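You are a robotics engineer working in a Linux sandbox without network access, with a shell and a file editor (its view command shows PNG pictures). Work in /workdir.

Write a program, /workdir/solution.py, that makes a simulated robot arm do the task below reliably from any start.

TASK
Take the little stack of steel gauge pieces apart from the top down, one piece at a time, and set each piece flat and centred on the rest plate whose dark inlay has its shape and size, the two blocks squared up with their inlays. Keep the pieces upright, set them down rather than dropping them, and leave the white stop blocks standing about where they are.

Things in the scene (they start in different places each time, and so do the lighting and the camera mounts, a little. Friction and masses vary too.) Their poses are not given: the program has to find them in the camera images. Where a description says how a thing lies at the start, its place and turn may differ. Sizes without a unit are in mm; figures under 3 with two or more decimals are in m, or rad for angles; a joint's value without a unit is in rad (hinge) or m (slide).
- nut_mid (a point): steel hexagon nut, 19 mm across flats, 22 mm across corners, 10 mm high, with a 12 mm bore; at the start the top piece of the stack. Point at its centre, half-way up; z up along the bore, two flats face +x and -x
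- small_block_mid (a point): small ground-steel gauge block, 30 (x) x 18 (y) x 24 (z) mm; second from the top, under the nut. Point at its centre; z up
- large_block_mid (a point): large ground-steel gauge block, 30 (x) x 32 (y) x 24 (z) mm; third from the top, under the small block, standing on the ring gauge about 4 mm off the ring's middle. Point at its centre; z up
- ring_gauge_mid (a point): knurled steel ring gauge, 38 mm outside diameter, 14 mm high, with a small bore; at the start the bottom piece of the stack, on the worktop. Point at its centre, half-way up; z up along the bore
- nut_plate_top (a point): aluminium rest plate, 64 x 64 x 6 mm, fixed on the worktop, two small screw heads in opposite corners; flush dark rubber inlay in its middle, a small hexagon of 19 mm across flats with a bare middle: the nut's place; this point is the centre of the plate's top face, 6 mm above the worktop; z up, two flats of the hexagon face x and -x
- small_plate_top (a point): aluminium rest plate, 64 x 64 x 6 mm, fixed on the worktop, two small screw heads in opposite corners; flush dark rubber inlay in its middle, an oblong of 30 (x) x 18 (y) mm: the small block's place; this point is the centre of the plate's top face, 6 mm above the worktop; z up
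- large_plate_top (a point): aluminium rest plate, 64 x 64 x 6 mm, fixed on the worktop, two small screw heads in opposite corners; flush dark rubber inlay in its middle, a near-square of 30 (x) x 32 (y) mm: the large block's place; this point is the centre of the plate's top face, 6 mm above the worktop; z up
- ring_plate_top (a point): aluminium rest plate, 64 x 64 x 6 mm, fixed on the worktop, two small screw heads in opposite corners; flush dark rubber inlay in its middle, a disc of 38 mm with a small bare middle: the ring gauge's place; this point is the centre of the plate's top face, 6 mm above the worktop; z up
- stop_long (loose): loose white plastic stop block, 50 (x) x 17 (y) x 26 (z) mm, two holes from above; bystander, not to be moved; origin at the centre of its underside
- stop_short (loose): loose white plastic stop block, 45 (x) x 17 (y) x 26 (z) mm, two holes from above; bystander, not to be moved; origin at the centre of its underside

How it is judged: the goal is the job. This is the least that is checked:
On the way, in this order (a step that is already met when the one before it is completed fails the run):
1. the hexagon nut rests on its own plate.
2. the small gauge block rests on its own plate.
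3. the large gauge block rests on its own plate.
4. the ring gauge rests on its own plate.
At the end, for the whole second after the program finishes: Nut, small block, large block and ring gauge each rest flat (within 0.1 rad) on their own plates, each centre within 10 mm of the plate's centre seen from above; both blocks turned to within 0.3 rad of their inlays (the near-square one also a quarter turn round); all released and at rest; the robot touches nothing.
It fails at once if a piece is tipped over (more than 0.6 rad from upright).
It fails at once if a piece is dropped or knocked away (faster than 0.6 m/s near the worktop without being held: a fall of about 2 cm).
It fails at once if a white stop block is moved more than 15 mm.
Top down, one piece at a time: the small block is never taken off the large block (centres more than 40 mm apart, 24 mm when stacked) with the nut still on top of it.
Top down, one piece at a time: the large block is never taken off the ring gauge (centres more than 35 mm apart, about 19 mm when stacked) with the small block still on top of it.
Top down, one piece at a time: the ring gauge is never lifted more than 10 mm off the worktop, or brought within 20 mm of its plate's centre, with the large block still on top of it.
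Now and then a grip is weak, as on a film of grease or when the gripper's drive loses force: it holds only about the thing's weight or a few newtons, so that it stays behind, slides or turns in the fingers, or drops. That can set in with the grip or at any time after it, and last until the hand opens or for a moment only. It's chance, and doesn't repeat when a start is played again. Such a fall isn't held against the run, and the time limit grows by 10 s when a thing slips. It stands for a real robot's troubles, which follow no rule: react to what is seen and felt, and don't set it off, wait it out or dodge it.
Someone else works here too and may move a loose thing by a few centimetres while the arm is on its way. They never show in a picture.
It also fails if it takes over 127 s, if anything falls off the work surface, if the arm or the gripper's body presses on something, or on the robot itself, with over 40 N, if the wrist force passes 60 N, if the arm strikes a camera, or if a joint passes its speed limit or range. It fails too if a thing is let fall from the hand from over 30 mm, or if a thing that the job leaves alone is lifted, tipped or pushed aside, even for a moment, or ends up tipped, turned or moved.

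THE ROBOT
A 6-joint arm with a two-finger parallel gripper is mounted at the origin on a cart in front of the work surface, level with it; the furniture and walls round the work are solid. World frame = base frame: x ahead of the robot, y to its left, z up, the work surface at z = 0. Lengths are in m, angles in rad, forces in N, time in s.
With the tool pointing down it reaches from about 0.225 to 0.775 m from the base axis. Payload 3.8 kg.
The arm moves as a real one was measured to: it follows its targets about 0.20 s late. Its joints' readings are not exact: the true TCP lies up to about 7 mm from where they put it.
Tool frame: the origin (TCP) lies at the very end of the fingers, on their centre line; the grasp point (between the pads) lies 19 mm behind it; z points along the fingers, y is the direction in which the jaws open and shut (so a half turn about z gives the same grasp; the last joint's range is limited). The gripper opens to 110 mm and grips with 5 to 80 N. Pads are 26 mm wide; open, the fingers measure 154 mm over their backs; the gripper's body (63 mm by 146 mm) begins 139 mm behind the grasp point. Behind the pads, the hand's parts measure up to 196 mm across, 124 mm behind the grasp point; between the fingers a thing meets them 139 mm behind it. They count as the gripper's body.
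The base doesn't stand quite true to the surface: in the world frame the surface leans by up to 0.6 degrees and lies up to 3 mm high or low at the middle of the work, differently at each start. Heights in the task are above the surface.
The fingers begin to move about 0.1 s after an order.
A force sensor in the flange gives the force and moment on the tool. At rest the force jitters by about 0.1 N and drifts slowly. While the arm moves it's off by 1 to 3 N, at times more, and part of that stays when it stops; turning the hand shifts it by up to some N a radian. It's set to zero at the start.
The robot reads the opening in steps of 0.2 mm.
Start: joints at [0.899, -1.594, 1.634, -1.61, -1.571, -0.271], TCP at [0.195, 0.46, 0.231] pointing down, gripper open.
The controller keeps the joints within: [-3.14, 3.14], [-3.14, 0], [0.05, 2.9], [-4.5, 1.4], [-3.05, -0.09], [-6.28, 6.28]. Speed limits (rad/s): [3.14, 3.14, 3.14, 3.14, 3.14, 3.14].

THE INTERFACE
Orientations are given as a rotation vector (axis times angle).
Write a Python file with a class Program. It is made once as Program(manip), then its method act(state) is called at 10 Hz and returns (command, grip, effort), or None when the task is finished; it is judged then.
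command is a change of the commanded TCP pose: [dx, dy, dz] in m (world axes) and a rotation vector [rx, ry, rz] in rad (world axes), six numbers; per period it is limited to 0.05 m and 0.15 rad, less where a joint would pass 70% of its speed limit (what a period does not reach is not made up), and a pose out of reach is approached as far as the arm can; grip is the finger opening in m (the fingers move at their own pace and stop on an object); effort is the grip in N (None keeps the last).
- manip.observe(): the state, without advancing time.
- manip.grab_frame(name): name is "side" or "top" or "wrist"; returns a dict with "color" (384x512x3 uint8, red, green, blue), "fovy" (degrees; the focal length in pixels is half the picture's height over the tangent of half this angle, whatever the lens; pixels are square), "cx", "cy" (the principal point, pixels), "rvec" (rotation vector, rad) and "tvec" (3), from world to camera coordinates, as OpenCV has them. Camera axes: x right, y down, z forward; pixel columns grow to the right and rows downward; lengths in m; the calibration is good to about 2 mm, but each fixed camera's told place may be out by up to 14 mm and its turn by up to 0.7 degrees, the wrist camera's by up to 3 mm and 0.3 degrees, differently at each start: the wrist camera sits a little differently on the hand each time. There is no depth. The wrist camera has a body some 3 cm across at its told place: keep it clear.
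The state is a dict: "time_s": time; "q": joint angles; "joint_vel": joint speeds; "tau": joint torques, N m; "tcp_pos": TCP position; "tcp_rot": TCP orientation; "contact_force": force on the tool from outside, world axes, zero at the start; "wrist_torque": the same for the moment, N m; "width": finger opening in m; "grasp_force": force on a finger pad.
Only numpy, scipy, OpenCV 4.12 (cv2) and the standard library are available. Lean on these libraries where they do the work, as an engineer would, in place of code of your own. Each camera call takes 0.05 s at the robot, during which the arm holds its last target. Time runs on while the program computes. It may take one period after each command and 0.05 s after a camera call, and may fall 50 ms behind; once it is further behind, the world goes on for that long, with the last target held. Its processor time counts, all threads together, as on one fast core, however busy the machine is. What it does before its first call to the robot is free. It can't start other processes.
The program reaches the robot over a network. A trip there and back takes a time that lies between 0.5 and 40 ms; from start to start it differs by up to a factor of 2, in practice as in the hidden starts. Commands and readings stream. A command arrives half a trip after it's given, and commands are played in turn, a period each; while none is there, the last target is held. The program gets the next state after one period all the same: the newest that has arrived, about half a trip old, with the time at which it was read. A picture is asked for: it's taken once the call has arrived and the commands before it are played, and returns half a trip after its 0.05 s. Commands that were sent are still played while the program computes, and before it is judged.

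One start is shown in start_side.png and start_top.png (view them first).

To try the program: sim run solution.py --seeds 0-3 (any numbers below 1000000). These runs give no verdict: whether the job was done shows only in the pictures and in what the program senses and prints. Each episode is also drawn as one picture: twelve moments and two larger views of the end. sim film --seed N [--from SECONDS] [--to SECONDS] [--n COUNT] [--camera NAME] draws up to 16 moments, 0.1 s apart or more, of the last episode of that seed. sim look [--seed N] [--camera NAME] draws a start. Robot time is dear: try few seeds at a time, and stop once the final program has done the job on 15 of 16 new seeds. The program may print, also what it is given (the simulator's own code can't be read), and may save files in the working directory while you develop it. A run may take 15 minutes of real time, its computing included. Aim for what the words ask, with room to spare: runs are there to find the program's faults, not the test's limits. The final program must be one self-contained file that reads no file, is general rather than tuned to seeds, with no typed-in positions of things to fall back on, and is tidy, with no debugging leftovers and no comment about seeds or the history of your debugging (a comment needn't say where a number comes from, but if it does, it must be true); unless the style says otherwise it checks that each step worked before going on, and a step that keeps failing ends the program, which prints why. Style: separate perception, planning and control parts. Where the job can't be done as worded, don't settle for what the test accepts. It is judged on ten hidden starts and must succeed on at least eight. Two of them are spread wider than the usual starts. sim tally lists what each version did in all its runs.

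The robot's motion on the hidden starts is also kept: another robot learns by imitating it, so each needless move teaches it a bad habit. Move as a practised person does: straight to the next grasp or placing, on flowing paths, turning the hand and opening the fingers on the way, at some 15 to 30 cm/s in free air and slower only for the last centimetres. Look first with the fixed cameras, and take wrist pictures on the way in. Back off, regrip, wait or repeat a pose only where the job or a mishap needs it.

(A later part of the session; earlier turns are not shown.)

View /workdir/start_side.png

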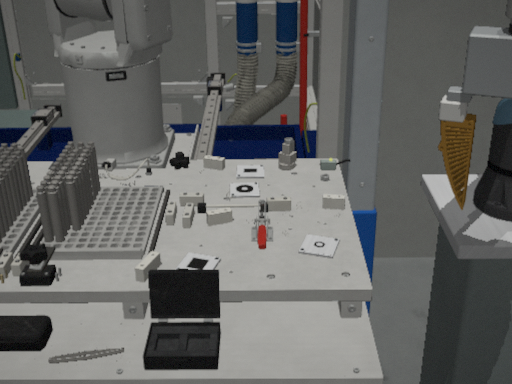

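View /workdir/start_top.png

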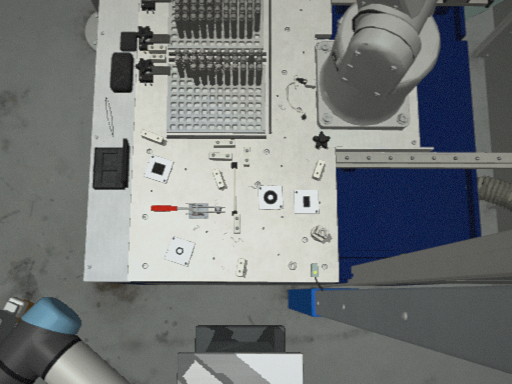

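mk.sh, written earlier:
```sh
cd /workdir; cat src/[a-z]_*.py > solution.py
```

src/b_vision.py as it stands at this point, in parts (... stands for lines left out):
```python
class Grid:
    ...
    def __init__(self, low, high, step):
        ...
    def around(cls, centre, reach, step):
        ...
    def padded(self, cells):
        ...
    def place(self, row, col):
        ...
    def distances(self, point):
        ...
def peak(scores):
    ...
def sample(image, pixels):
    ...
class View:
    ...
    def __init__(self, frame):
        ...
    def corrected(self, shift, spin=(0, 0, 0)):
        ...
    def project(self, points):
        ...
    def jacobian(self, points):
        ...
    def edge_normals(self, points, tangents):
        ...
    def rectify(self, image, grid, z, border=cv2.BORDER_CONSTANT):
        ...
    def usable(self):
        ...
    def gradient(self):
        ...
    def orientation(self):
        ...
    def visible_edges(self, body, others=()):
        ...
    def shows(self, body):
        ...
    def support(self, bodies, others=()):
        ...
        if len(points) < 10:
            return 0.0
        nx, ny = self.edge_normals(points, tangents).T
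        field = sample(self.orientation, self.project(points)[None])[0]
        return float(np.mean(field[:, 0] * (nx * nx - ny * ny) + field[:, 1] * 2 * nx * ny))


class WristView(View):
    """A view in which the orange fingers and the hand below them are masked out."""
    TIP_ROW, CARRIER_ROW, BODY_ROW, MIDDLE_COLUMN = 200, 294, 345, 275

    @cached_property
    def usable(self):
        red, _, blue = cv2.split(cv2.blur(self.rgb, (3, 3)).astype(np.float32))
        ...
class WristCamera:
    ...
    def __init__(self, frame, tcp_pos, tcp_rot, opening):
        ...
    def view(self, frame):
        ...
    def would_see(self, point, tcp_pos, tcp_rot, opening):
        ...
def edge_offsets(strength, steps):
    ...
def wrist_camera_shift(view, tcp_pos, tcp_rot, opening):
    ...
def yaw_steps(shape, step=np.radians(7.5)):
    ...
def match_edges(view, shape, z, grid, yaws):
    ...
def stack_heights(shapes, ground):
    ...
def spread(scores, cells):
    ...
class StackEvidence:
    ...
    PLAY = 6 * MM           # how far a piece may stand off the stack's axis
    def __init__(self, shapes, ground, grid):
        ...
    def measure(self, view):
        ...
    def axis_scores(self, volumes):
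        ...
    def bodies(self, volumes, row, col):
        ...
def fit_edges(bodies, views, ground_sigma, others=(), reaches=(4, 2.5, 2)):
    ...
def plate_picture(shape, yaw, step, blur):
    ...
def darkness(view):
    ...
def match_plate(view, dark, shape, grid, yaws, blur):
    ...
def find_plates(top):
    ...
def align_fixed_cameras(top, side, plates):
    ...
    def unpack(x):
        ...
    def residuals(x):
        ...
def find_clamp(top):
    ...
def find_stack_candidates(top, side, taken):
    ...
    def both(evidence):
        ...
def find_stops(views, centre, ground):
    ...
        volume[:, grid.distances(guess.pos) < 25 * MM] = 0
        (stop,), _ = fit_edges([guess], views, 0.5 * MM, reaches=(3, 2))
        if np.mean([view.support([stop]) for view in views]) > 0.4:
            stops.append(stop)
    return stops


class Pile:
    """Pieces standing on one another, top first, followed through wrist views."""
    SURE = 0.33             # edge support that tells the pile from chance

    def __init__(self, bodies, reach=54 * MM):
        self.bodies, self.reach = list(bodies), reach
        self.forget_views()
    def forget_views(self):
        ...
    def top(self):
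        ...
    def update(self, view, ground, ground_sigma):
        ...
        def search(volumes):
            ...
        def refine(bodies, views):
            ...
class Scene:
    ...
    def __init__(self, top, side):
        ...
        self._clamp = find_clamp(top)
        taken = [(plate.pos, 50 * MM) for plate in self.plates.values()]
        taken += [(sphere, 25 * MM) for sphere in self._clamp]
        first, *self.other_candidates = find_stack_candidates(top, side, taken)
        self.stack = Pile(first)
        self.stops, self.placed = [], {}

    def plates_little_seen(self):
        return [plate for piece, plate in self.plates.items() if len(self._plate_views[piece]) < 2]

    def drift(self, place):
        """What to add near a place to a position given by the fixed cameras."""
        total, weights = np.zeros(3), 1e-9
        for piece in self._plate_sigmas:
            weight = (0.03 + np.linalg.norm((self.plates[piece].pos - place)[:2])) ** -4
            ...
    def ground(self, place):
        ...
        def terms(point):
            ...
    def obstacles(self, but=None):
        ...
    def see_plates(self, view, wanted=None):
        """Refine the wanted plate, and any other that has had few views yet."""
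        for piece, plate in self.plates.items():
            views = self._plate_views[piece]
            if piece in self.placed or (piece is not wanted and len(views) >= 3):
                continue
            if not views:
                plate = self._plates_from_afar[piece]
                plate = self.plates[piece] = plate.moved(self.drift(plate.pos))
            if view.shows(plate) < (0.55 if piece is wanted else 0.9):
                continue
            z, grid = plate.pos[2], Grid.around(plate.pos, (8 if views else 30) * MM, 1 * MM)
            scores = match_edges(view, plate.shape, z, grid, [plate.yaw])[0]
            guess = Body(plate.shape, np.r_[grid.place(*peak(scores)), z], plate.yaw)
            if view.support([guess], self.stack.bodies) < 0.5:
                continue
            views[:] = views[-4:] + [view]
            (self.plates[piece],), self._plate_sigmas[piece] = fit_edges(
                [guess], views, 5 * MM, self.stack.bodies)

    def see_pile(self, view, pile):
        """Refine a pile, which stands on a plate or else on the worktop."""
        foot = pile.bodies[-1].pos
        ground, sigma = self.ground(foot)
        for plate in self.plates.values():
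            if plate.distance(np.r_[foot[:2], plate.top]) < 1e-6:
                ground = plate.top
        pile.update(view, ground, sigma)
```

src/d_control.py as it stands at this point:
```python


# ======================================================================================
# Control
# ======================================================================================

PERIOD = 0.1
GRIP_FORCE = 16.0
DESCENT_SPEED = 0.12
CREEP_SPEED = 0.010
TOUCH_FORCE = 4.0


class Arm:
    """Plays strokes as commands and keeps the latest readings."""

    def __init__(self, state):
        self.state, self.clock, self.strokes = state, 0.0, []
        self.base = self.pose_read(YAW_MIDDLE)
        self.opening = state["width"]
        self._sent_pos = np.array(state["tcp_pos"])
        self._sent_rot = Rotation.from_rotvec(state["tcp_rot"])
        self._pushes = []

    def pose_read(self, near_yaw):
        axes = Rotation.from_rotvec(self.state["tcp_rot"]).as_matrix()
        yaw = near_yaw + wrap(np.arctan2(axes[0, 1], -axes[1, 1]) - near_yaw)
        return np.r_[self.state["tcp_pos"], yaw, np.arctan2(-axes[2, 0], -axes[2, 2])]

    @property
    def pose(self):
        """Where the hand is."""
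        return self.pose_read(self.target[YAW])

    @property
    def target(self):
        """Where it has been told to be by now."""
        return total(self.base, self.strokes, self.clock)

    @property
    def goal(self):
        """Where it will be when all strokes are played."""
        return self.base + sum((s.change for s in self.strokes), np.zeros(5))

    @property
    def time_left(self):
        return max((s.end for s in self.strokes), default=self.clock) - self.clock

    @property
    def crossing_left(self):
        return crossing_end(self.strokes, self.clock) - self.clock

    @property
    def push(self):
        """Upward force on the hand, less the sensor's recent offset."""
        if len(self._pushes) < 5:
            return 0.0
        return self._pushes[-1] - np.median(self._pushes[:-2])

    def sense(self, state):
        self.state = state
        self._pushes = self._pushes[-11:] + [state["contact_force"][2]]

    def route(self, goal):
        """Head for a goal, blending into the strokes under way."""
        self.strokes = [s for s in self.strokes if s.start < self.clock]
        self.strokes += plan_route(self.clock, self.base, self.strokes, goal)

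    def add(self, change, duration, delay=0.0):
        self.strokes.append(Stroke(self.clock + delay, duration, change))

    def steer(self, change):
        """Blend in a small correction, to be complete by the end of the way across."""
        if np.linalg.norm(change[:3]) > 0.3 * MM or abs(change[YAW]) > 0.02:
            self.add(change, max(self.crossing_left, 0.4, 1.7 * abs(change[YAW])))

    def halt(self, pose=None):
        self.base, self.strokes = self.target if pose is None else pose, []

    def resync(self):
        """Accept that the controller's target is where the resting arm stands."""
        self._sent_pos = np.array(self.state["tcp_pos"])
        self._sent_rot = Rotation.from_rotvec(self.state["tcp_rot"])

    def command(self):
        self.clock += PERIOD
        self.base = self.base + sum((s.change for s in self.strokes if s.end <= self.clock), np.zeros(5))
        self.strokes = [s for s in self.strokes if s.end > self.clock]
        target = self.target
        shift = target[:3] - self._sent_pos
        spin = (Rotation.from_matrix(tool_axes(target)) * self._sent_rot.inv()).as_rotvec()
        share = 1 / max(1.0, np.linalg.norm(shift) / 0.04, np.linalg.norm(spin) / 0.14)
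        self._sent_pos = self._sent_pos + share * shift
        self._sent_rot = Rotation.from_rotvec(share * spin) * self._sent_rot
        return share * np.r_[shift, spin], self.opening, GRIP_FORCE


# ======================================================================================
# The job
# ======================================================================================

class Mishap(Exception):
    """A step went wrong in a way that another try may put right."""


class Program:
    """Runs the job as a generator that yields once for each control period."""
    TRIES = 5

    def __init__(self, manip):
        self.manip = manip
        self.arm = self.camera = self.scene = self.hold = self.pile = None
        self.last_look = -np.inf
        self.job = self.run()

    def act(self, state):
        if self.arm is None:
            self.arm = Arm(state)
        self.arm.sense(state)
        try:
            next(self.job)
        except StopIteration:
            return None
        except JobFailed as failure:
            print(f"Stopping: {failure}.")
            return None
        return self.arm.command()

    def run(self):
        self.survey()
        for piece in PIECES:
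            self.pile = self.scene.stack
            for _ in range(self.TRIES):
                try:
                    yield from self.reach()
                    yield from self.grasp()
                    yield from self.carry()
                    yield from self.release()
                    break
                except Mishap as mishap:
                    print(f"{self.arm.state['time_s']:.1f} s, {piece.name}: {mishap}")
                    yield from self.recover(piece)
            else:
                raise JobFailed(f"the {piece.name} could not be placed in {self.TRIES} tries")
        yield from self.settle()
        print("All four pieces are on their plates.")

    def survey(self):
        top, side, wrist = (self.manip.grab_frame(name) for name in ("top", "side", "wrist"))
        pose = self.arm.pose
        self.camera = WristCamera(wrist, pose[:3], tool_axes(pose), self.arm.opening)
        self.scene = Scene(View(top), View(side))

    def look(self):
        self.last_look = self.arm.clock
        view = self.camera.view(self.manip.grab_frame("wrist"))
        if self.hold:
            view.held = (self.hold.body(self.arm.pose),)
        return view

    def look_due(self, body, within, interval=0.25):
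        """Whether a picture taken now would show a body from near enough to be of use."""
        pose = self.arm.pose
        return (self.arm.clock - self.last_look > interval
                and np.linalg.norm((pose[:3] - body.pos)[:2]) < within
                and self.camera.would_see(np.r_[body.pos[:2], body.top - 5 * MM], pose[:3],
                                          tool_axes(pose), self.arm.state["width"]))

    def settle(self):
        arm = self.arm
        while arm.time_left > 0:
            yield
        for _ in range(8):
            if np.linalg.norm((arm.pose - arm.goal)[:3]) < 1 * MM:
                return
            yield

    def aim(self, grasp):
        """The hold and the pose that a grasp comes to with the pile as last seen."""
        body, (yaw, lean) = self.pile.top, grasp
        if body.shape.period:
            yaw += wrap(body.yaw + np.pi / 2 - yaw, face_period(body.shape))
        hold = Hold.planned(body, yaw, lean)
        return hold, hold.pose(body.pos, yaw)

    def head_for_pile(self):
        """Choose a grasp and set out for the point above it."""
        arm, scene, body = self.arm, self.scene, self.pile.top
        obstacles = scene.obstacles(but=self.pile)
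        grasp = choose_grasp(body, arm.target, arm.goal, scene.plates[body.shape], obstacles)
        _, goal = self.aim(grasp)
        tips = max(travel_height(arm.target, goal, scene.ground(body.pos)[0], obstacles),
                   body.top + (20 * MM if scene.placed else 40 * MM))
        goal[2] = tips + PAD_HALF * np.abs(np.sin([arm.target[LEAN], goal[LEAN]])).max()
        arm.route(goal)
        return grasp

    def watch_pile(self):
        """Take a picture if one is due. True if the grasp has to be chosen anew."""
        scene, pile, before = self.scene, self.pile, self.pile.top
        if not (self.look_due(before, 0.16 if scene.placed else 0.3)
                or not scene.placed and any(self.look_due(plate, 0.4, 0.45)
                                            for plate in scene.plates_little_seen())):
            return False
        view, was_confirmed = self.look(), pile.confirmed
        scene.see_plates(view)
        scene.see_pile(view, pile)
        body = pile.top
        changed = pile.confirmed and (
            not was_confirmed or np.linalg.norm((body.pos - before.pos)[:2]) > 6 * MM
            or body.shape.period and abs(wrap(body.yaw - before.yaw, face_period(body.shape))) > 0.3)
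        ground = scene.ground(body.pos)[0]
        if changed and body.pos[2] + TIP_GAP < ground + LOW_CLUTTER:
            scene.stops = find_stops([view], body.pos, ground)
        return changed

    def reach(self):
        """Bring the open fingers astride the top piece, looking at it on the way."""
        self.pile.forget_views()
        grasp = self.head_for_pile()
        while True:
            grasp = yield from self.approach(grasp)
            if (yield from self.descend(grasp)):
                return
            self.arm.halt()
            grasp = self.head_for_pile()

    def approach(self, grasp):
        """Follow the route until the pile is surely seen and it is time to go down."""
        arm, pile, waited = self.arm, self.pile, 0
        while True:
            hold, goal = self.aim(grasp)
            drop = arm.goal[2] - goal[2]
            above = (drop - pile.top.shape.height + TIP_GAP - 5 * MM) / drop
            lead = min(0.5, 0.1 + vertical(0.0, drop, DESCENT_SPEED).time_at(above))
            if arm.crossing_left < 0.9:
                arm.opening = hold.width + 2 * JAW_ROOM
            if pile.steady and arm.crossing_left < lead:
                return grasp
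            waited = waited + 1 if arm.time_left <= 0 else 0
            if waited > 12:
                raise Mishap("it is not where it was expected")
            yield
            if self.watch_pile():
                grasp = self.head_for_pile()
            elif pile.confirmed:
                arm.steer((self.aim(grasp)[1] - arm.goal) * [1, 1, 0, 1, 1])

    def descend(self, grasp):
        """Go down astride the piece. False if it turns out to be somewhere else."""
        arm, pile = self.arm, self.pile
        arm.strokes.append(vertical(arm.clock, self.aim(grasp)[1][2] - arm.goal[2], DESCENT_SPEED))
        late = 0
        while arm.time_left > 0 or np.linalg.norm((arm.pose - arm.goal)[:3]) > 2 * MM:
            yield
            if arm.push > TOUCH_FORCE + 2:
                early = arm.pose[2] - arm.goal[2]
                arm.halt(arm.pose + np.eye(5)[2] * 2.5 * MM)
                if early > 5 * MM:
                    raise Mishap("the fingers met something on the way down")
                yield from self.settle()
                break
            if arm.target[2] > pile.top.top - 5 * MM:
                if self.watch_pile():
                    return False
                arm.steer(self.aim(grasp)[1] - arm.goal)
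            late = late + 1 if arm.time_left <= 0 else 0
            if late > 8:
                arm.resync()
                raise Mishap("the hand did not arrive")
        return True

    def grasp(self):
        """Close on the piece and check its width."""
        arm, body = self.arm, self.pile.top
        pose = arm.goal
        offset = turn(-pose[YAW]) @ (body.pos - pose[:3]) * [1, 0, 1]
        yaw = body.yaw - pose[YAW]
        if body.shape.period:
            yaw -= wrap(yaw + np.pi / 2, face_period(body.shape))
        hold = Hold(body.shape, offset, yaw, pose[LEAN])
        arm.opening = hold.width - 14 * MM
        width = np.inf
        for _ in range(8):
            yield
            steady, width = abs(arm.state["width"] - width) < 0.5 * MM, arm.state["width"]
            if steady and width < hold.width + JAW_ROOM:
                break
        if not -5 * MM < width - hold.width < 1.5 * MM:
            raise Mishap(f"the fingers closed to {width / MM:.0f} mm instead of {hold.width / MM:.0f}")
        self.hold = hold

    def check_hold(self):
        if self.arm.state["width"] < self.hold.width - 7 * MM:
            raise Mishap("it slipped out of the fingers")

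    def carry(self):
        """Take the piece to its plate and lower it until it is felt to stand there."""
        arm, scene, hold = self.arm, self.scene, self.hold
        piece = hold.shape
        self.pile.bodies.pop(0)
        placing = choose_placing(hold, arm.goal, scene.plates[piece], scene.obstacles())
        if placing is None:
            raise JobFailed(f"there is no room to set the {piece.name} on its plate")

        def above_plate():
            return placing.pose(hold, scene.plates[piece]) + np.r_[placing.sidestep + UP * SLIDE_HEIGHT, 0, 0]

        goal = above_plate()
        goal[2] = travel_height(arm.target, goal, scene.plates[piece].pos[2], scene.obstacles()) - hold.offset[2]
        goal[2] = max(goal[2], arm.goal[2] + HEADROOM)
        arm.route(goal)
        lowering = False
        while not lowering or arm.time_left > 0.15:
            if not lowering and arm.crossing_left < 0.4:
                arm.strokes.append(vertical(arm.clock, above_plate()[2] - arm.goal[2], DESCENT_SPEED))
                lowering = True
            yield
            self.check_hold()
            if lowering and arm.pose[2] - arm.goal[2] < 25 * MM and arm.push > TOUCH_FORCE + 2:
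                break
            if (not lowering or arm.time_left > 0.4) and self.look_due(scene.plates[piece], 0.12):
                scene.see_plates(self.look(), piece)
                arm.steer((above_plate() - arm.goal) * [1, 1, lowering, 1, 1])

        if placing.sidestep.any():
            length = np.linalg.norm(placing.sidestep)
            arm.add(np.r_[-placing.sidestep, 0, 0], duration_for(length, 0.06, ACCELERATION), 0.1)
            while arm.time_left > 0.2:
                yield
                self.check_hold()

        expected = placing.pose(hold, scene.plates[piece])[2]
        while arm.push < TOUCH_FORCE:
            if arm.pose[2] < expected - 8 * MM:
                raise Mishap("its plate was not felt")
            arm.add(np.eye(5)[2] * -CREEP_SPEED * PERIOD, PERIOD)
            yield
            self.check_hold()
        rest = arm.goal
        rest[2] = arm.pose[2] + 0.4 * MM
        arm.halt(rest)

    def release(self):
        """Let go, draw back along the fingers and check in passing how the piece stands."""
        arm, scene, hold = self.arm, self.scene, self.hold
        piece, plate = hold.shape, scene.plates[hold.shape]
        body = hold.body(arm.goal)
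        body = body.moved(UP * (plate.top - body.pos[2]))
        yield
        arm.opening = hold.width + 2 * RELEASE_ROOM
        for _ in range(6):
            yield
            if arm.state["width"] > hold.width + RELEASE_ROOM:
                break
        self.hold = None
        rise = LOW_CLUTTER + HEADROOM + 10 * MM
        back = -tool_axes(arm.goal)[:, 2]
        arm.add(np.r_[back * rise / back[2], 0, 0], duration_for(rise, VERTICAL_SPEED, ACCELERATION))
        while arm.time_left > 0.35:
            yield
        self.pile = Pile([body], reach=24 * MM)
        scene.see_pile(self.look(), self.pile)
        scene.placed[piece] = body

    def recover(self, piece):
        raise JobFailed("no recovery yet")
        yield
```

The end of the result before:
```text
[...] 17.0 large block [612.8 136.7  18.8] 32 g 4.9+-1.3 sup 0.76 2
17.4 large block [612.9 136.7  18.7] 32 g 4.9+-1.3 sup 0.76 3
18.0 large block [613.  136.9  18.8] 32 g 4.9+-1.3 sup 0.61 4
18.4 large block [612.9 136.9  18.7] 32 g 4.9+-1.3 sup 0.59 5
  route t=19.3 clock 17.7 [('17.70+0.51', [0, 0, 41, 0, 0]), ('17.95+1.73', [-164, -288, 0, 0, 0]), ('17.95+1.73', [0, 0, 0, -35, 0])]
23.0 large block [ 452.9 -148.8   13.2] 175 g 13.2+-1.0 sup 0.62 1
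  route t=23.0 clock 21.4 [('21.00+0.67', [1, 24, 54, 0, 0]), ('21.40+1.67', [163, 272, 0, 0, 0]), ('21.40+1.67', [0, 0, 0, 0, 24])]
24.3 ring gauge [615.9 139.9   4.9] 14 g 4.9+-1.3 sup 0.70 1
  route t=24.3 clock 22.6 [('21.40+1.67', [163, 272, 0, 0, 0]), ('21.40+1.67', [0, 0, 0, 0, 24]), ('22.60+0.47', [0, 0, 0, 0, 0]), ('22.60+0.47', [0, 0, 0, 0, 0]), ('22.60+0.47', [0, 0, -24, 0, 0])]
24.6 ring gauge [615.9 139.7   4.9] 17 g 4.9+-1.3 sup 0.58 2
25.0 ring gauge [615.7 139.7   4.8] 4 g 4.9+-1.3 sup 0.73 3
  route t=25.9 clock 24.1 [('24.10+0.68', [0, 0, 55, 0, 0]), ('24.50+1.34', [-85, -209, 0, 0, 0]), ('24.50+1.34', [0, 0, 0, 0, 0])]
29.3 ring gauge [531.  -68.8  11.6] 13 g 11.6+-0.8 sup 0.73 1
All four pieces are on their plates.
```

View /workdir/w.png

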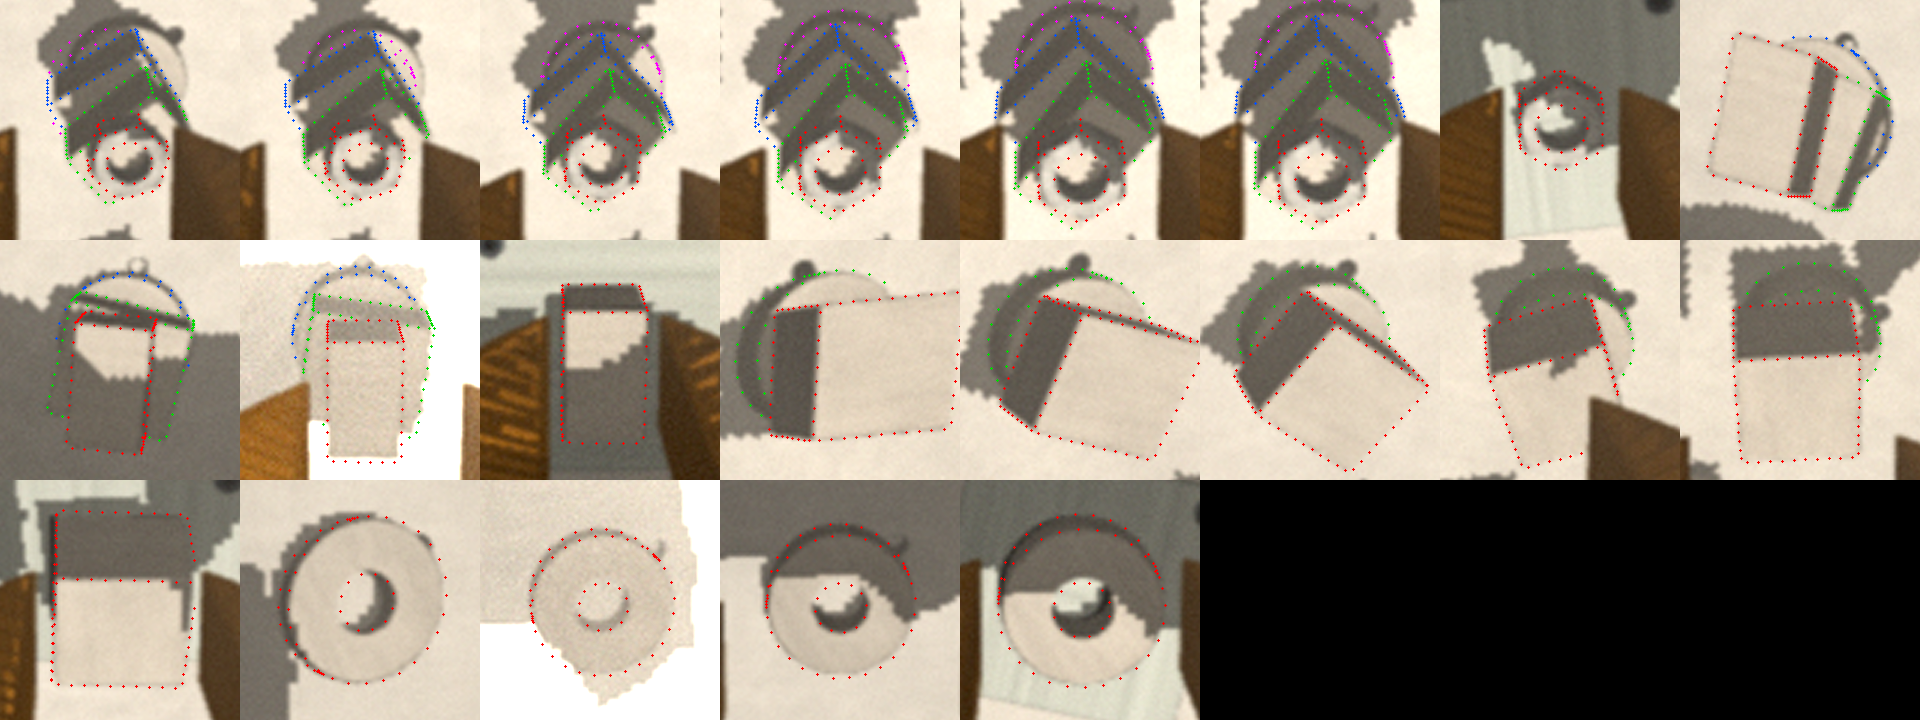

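```bash
cd /workdir; python3 - <<'E'
p='src/b_vision.py';s=open(p).read()
a=s.index('    def see_pile(')
s=s[:a]+'''    def floor(self, place):
        """Height and uncertainty of what a piece at a place stands on: plate or worktop."""
        ground, sigma = self.ground(place)
        for plate in self.plates.values():
            if plate.distance(np.r_[place[:2], plate.top]) < 1e-6:
                ground = plate.top
        return ground, sigma

    def see_pile(self, view, pile):
        pile.update(view, *self.floor(pile.bodies[-1].pos))

    def next_stack_candidate(self):
        bodies = self.other_candidates.pop(0)
        self.stack = Pile(body.moved(self.drift(body.pos)) for body in bodies)

    def find_fallen(self, shape, views, centre):
        """The best match for a lone piece near a place, as (score, body)."""
        grid, yaws, ground = Grid.around(centre, 120 * MM, 1.5 * MM), yaw_steps(shape), self.ground(centre)[0]
        volume = np.mean([match_edges(view, shape, ground + 3 * MM, grid, yaws) for view in views], axis=0)
        known = [*self.stack.bodies, *self.placed.values()]
        for body in known:
            volume[:, grid.distances(body.pos) < 17 * MM] = 0
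        matches = []
        for _ in range(6):
            k, row, col = peak(volume)
            place = grid.place(row, col)
            volume[:, grid.distances(place) < 14 * MM] = 0
            guess = Body(shape, np.r_[place, self.floor(place)[0]], yaws[k])
            (body,), _ = fit_edges([guess], views, 1 * MM, known)
            score = np.mean([view.support([body], known) for view in views])
            if views[-1].looks_dark(body) or stop_support(views, body) > score:
                continue
            matches.append((score - np.linalg.norm(place - centre[:2]), body))
        return max(matches, key=lambda match: match[0], default=(0.0, None))
'''
s=s.replace('''class Pile:''','''def stop_support(views, body):
    """How well a stop block would explain the edges where a body seems to be."""
    grid, yaws = Grid.around(body.pos, 18 * MM, 1.5 * MM), yaw_steps(STOP)
    volume = np.mean([match_edges(view, STOP, body.pos[2], grid, yaws) for view in views], axis=0)
    k, row, col = peak(volume)
    stops, _ = fit_edges([Body(STOP, np.r_[grid.place(row, col), body.pos[2]], yaws[k])], views, 1 * MM)
    return np.mean([view.support(stops) for view in views])


class Pile:''')
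s=s.replace('''class WristView(View):''','''    def looks_dark(self, body):
        """Whether the body's top face is as dark as an inlay, against its surroundings."""
        rim = np.c_[body.shape.outline, np.zeros(len(body.shape.outline))] @ turn(body.yaw).T
        inside, outside = (np.median(sample(self.rgb, self.project(
            body.pos + UP * body.shape.height + scale * rim)[None])) for scale in (0.7, 1.8))
        return inside < 0.33 * outside


class WristView(View):''').replace("\n\n\n    def looks_dark","\n\n    def looks_dark")
s=s.replace('''    def plates_little_seen(self):
        return [plate for piece, plate in self.plates.items() if len(self._plate_views[piece]) < 2]
''','''    def views_of_plate(self, piece):
        return len(self._plate_views[piece])
''').replace("0.55 if piece is wanted","0.45 if piece is wanted")
open(p,'w').write(s)

p='src/d_control.py';s=open(p).read()
s=s.replace('''                or not scene.placed and any(self.look_due(plate, 0.4, 0.45)
                                            for plate in scene.plates_little_seen())):''','''                or not scene.placed and any(self.look_due(plate, 0.4, 0.45)
                                            for piece, plate in scene.plates.items()
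                                            if scene.views_of_plate(piece) < 2)):''')
s=s.replace('''            if arm.crossing_left < 0.9:
                arm.opening = hold.width + 2 * JAW_ROOM
            if pile.steady and arm.crossing_left < lead:
                return grasp
''','''            if arm.crossing_left < 1.0:
                arm.opening = max(arm.opening, hold.width + 2 * JAW_ROOM)
            if pile.steady and arm.crossing_left < lead:
                arm.opening = hold.width + 2 * JAW_ROOM
                return grasp
''')
s=s.replace("if arm.target[2] > pile.top.top - 5 * MM:","if arm.time_left > 0.25:")
s=s.replace('''            if not lowering and arm.crossing_left < 0.4:''','''            unseen = scene.views_of_plate(piece) == 0
            if not lowering and arm.crossing_left < 0.4:''')
s=s.replace("if (not lowering or arm.time_left > 0.4) and self.look_due(scene.plates[piece], 0.12):","if (not lowering or unseen or arm.time_left > 0.4) and self.look_due(scene.plates[piece], 0.1):")
s=s.replace('''        self.pile.bodies.pop(0)
''','''        self.source = list(self.pile.bodies)
        self.pile.bodies.pop(0)
''')
s=s.replace("self.hold = self.pile = None","self.hold = self.pile = self.source = None")
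s=s.replace('''        if not -5 * MM < width - hold.width < 1.5 * MM:
            raise Mishap(f"the fingers closed to {width / MM:.0f} mm instead of {hold.width / MM:.0f}")
        self.hold = hold
''','''        size = width + PAD_GIVE * arm.state["grasp_force"]
        if body.shape is LARGE:
            hold = min(hold, replace(hold, yaw=hold.yaw + np.pi / 2), key=lambda h: abs(h.width - size))
        if abs(size - hold.width) > 3.5 * MM:
            raise Mishap(f"the fingers closed on {size / MM:.0f} mm instead of {hold.width / MM:.0f}")
        self.hold = hold
''').replace("GRIP_FORCE = 16.0\n","GRIP_FORCE = 16.0\nPAD_GIVE = 0.11 * MM       # the soft fingers close further by this for each newton\nFULL_OPENING = 0.11\n")
s=s.replace('''            if arm.pose[2] < expected - 8 * MM:
                raise Mishap("its plate was not felt")
''','''            if arm.pose[2] < expected - 12 * MM:
                raise JobFailed(f"the {piece.name} has not met its plate")
''')
a=s.index('        self.pile = Pile([body], reach')
s=s[:a]+'''        self.pile = Pile([body], reach=24 * MM)
        for _ in range(3):
            scene.see_pile(self.look(), self.pile)
            if self.pile.confirmed and stands_on(self.pile.top, plate):
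                scene.placed[piece] = self.pile.top
                return
            yield
            yield
        raise Mishap("it is not seen standing true on its plate")

    def recover(self, piece):
        """Let go, draw back and find out where the piece is now."""
        arm, scene, pile = self.arm, self.scene, self.pile
        last_seen = self.hold.body(arm.pose) if self.hold else pile.top
        was_lifted, self.hold = self.hold is not None, None
        arm.halt()
        arm.opening = max(arm.state["width"], piece.width(0) + 2 * RELEASE_ROOM)

        # A look from a little above shows whether the piece is where it stood before.
        before = self.source if was_lifted else pile.bodies
        near = np.linalg.norm((last_seen.pos - before[0].pos)[:2]) < 60 * MM
        views = yield from self.look_from_above(before[0] if near else last_seen)
        if near:
            again = Pile(before, reach=90 * MM)
            for view in views:
                scene.see_pile(view, again)
            if again.confirmed and views[-1].support(again.bodies[:1]) > Pile.SURE:
                pile.bodies = again.bodies
                return
        if not was_lifted and pile is scene.stack and not scene.placed and scene.other_candidates:
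            scene.next_stack_candidate()
            self.pile = scene.stack
            return
        if pile is scene.stack and not was_lifted:
            pile.bodies.pop(0)
        score, body = scene.find_fallen(piece, views, last_seen.pos)
        if score < Pile.SURE:
            raise JobFailed(f"the {piece.name} is nowhere to be seen standing upright")
        self.pile = Pile([body], reach=15 * MM)

    def look_from_above(self, body):
        """Rise over a place with the fingers wide, and return two views of it."""
        arm, scene = self.arm, self.scene
        tips = max([scene.ground(body.pos)[0] + 60 * MM] + [b.top for b in scene.stack.bodies]) + 35 * MM
        goal = np.r_[body.pos[:2], tips, arm.goal[YAW:]]
        while arm_clearance(goal) < ARM_MARGIN:
            goal[1] += 10 * MM
        arm.route(goal)
        while arm.time_left > 0:
            if arm.pose[2] > tips - 40 * MM:
                arm.opening = FULL_OPENING
            yield
        arm.opening = FULL_OPENING
        yield
        first = self.look()
        yield from self.settle()
        return [first, self.look()]
'''
s=s.replace('''class Program:''','''def stands_on(body, plate):
    """Whether a piece is centred on its plate and, if a block, squared up with the inlay."""
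    period = {SMALL: np.pi, LARGE: np.pi / 2}.get(body.shape)
    return (np.linalg.norm((body.pos - plate.pos)[:2]) < 6.5 * MM
            and (period is None or abs(wrap(body.yaw - plate.yaw, period)) < 0.15))


class Program:''')
open(p,'w').write(s)
E
sh mk.sh; sim run dev.py --seeds 3-8
```

```text
seed 3: ran (28.76 s, 0.38 s of it while the program computed)
  peaks (forces smoothed over 0.04 s; joint_speed as a share of its limit): {'wrist_N': 22.63, 'joint_speed': 0.41}
  printed:
    /workdir/r/222744_2186.pk
    4.9 grasp nut [ 598.6 -130.6   63.2] yaw -132 lean 0 w 16.3/19.0 f 16.0 sup [0.47, 0.54, 0.54] stops 0
    7.9   set dz -0.3 yaw -132 nv 2 seen [1.1 0.4] 43 sup 0.45
    11.7 grasp small block [ 598.2 -129.3   40. ] yaw -114 lean 0 w 16.7/18.0 f 16.0 sup [0.63, 0.61, 0.54] stops 0
    14.8   set dz -0.2 yaw -179 nv 3 seen [0.9 0.4] 1 sup 0.35
    18.9 grasp large block [ 599.4 -130.4   16.1] yaw -119 lean -24 w 30.4/32.0 f 16.0 sup [0.58, 0.4, 0.42] stops 0
    21.1   set dz -2.4 yaw -149 nv 1 seen [2.  1.5] 1 sup 0.36
    24.0 grasp ring gauge [ 596.9 -132.7    2.1] yaw -149 lean -18 w 34.1/38.0 f 16.0 sup [0.39, 0.47, 0.48, 0.47] stops 0
    26.1   set dz -0.3 yaw -149 nv 3 seen [ 1.  -0.2] 4 sup 0.34
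    All four pieces are on their plates.
seed 4: ran (23.43 s, 0.68 s of it while the program computed)
  peaks (forces smoothed over 0.04 s; joint_speed as a share of its limit): {'wrist_N': 2.23, 'joint_speed': 0.26}
  printed:
    /workdir/r/222744_2189.pk
    4.8 grasp nut [563.7 -49.4  69.5] yaw -129 lean -18 w 15.4/19.0 f 16.1 sup [0.51, 0.56, 0.59] stops 0
    5.0 s, nut: it slipped out of the fingers
    8.1 s, nut: the fingers closed on 5 mm instead of 19
    11.4 s, nut: it is not where it was expected
    17.5 s, nut: it is not where it was expected
    21.2 s, nut: the fingers closed on 6 mm instead of 19
    Stopping: the nut could not be placed in 5 tries.
seed 5: ran (27.79 s, 0.4 s of it while the program computed)
  peaks (forces smoothed over 0.04 s; joint_speed as a share of its limit): {'wrist_N': 15.53, 'joint_speed': 0.45}
  printed:
    /workdir/r/222744_2190.pk
    3.8 grasp nut [452.   77.2  64.4] yaw -175 lean -18 w 15.6/19.0 f 16.1 sup [0.64, 0.59, 0.58, 0.6] stops 0
    6.6   set dz -0.5 yaw -175 nv 5 seen [ 0.5 -0.1] 65 sup 0.69
    9.7 grasp small block [451.   78.8  39.9] yaw -142 lean 0 w 16.7/18.0 f 16.0 sup [0.71, 0.61, 0.65] stops 0
    12.5   set dz -1.2 yaw -198 nv 2 seen [ 1.1 -0.3] 1 sup 0.79
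    16.3 grasp large block [453.   79.   17.6] yaw -224 lean 0 w 28.6/30.0 f 16.0 sup [0.68, 0.57, 0.64, 0.62] stops 1
    18.7   set dz 0.6 yaw -246 nv 5 seen [ 0.5 -0.2] -1 sup 0.76
    22.1 grasp ring gauge [447.9  76.4   3.6] yaw -186 lean -18 w 34.1/38.0 f 16.0 sup [0.67, 0.74, 0.68, 0.68] stops 0
    25.1   set dz 0.7 yaw -156 nv 5 seen [0.6 0.1] 35 sup 0.82
    All four pieces are on their plates.
seed 6: ran (34.18 s, 0.4 s of it while the program computed)
  peaks (forces smoothed over 0.04 s; joint_speed as a share of its limit): {'wrist_N': 15.0, 'joint_speed': 0.38}
  printed:
    /workdir/r/222744_2193.pk
    3.9 grasp nut [440.8 226.3  69.4] yaw -91 lean -12 w 15.4/19.0 f 16.1 sup [0.63, 0.64, 0.65] stops 0
    7.5   set dz -0.3 yaw -91 nv 2 seen [0.4 0.5] 7 sup 0.68
    11.5 grasp small block [441.  226.4  46.2] yaw -103 lean -24 w 27.9/30.0 f 16.0 sup [0.68, 0.71, 0.78] stops 0
    14.4   set dz -0.4 yaw -66 nv 3 seen [-0.4  0.9] -0 sup 0.80
    18.3 grasp large block [440.4 227.5  22.1] yaw -102 lean 0 w 28.6/30.0 f 16.0 sup [0.67, 0.64, 0.64] stops 0
    21.4   set dz 0.8 yaw -70 nv 2 seen [ 0. -0.] -0 sup 0.76
    25.4 grasp ring gauge [443.2 226.5   7.8] yaw -85 lean 0 w 34.3/38.0 f 16.0 sup [0.63, 0.62, 0.76, 0.8] stops 0
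    25.8 s, ring gauge: it slipped out of the fingers
    28.8 grasp ring gauge [440.7 229.1   7.9] yaw -85 lean 0 w 32.8/38.0 f 16.0 sup [0.77, 0.78, 0.79] stops 0
    31.5   set dz 0.5 yaw -85 nv 5 seen [0.4 0.4] 5 sup 0.83
    All four pieces are on their plates.
seed 7: ran (30.68 s, 0.35 s of it while the program computed)
  peaks (forces smoothed over 0.04 s; joint_speed as a share of its limit): {'wrist_N': 15.18, 'joint_speed': 0.35}
  printed:
    /workdir/r/222781_2223.pk
    4.4 grasp nut [595.3 161.9  66.2] yaw -92 lean 0 w 16.5/19.0 f 16.1 sup [0.57, 0.6, 0.58] stops 0
    7.4   set dz -1.7 yaw -92 nv 0 seen [0.4 0.7] 33 sup 0.55
    10.8 grasp small block [597.3 162.9  43.1] yaw -24 lean -12 w 28.2/30.0 f 16.0 sup [0.57, 0.7, 0.67] stops 0
    14.0   set dz -2.3 yaw -105 nv 1 seen [0.4 1. ] 1 sup 0.74
    17.9 grasp large block [595.1 162.9  18.4] yaw -115 lean 0 w 30.8/32.0 f 16.1 sup [0.52, 0.76, 0.76] stops 0
    21.1   set dz -2.6 yaw -176 nv 3 seen [1.2 0.3] 1 sup 0.80
    24.7 grasp ring gauge [596.7 166.9   5.1] yaw -176 lean -12 w 34.5/38.0 f 16.0 sup [0.74, 0.58, 0.59, 0.63] stops 0
    28.0   set dz -2.6 yaw -176 nv 4 seen [ 1.3 -0.3] -36 sup 0.59
    All four pieces are on their plates.
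seed 8: ran (31.78 s, 0.36 s of it while the program computed)
  peaks (forces smoothed over 0.04 s; joint_speed as a share of its limit): {'wrist_N': 14.75, 'joint_speed': 0.39}
  printed:
    /workdir/r/222789_2233.pk
    3.7 grasp nut [436.1 185.   66.4] yaw -90 lean 0 w 15.8/19.0 f 16.8 sup [0.68, 0.57, 0.57] stops 0
    6.4   set dz 0.5 yaw -90 nv 3 seen [0.3 0.4] 7 sup 0.69
    10.2 grasp small block [437.9 186.   43.1] yaw -137 lean -30 w 27.9/30.0 f 16.0 sup [0.67, 0.64, 0.66] stops 0
    13.1   set dz 0.8 yaw -107 nv 1 seen [0.  0.2] 0 sup 0.65
    18.3 grasp large block [437.5 185.   18.3] yaw -139 lean -12 w 28.4/30.0 f 16.0 sup [0.72, 0.78, 0.75, 0.74, 0.69] stops 0
    21.8   set dz -0.4 yaw -95 nv 1 seen [0.1 0.8] 0 sup 0.77
    26.0 grasp ring gauge [436.4 188.4   4. ] yaw -95 lean 0 w 34.5/38.0 f 16.0 sup [0.73, 0.64, 0.64, 0.7] stops 0
    29.1   set dz 0.9 yaw -95 nv 3 seen [ 0.3 -0.1] -4 sup 0.76
    All four pieces are on their plates.
seed 3 drawn, picture: /workdir/pics/film_58_3.png
seed 4 drawn, picture: /workdir/pics/film_58_4.png
seed 5 drawn, picture: /workdir/pics/film_58_5.png
seed 6 drawn, picture: /workdir/pics/film_58_6.png
seed 7 drawn, picture: /workdir/pics/film_58_7.png
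seed 8 drawn, picture: /workdir/pics/film_58_8.png
6 run
```

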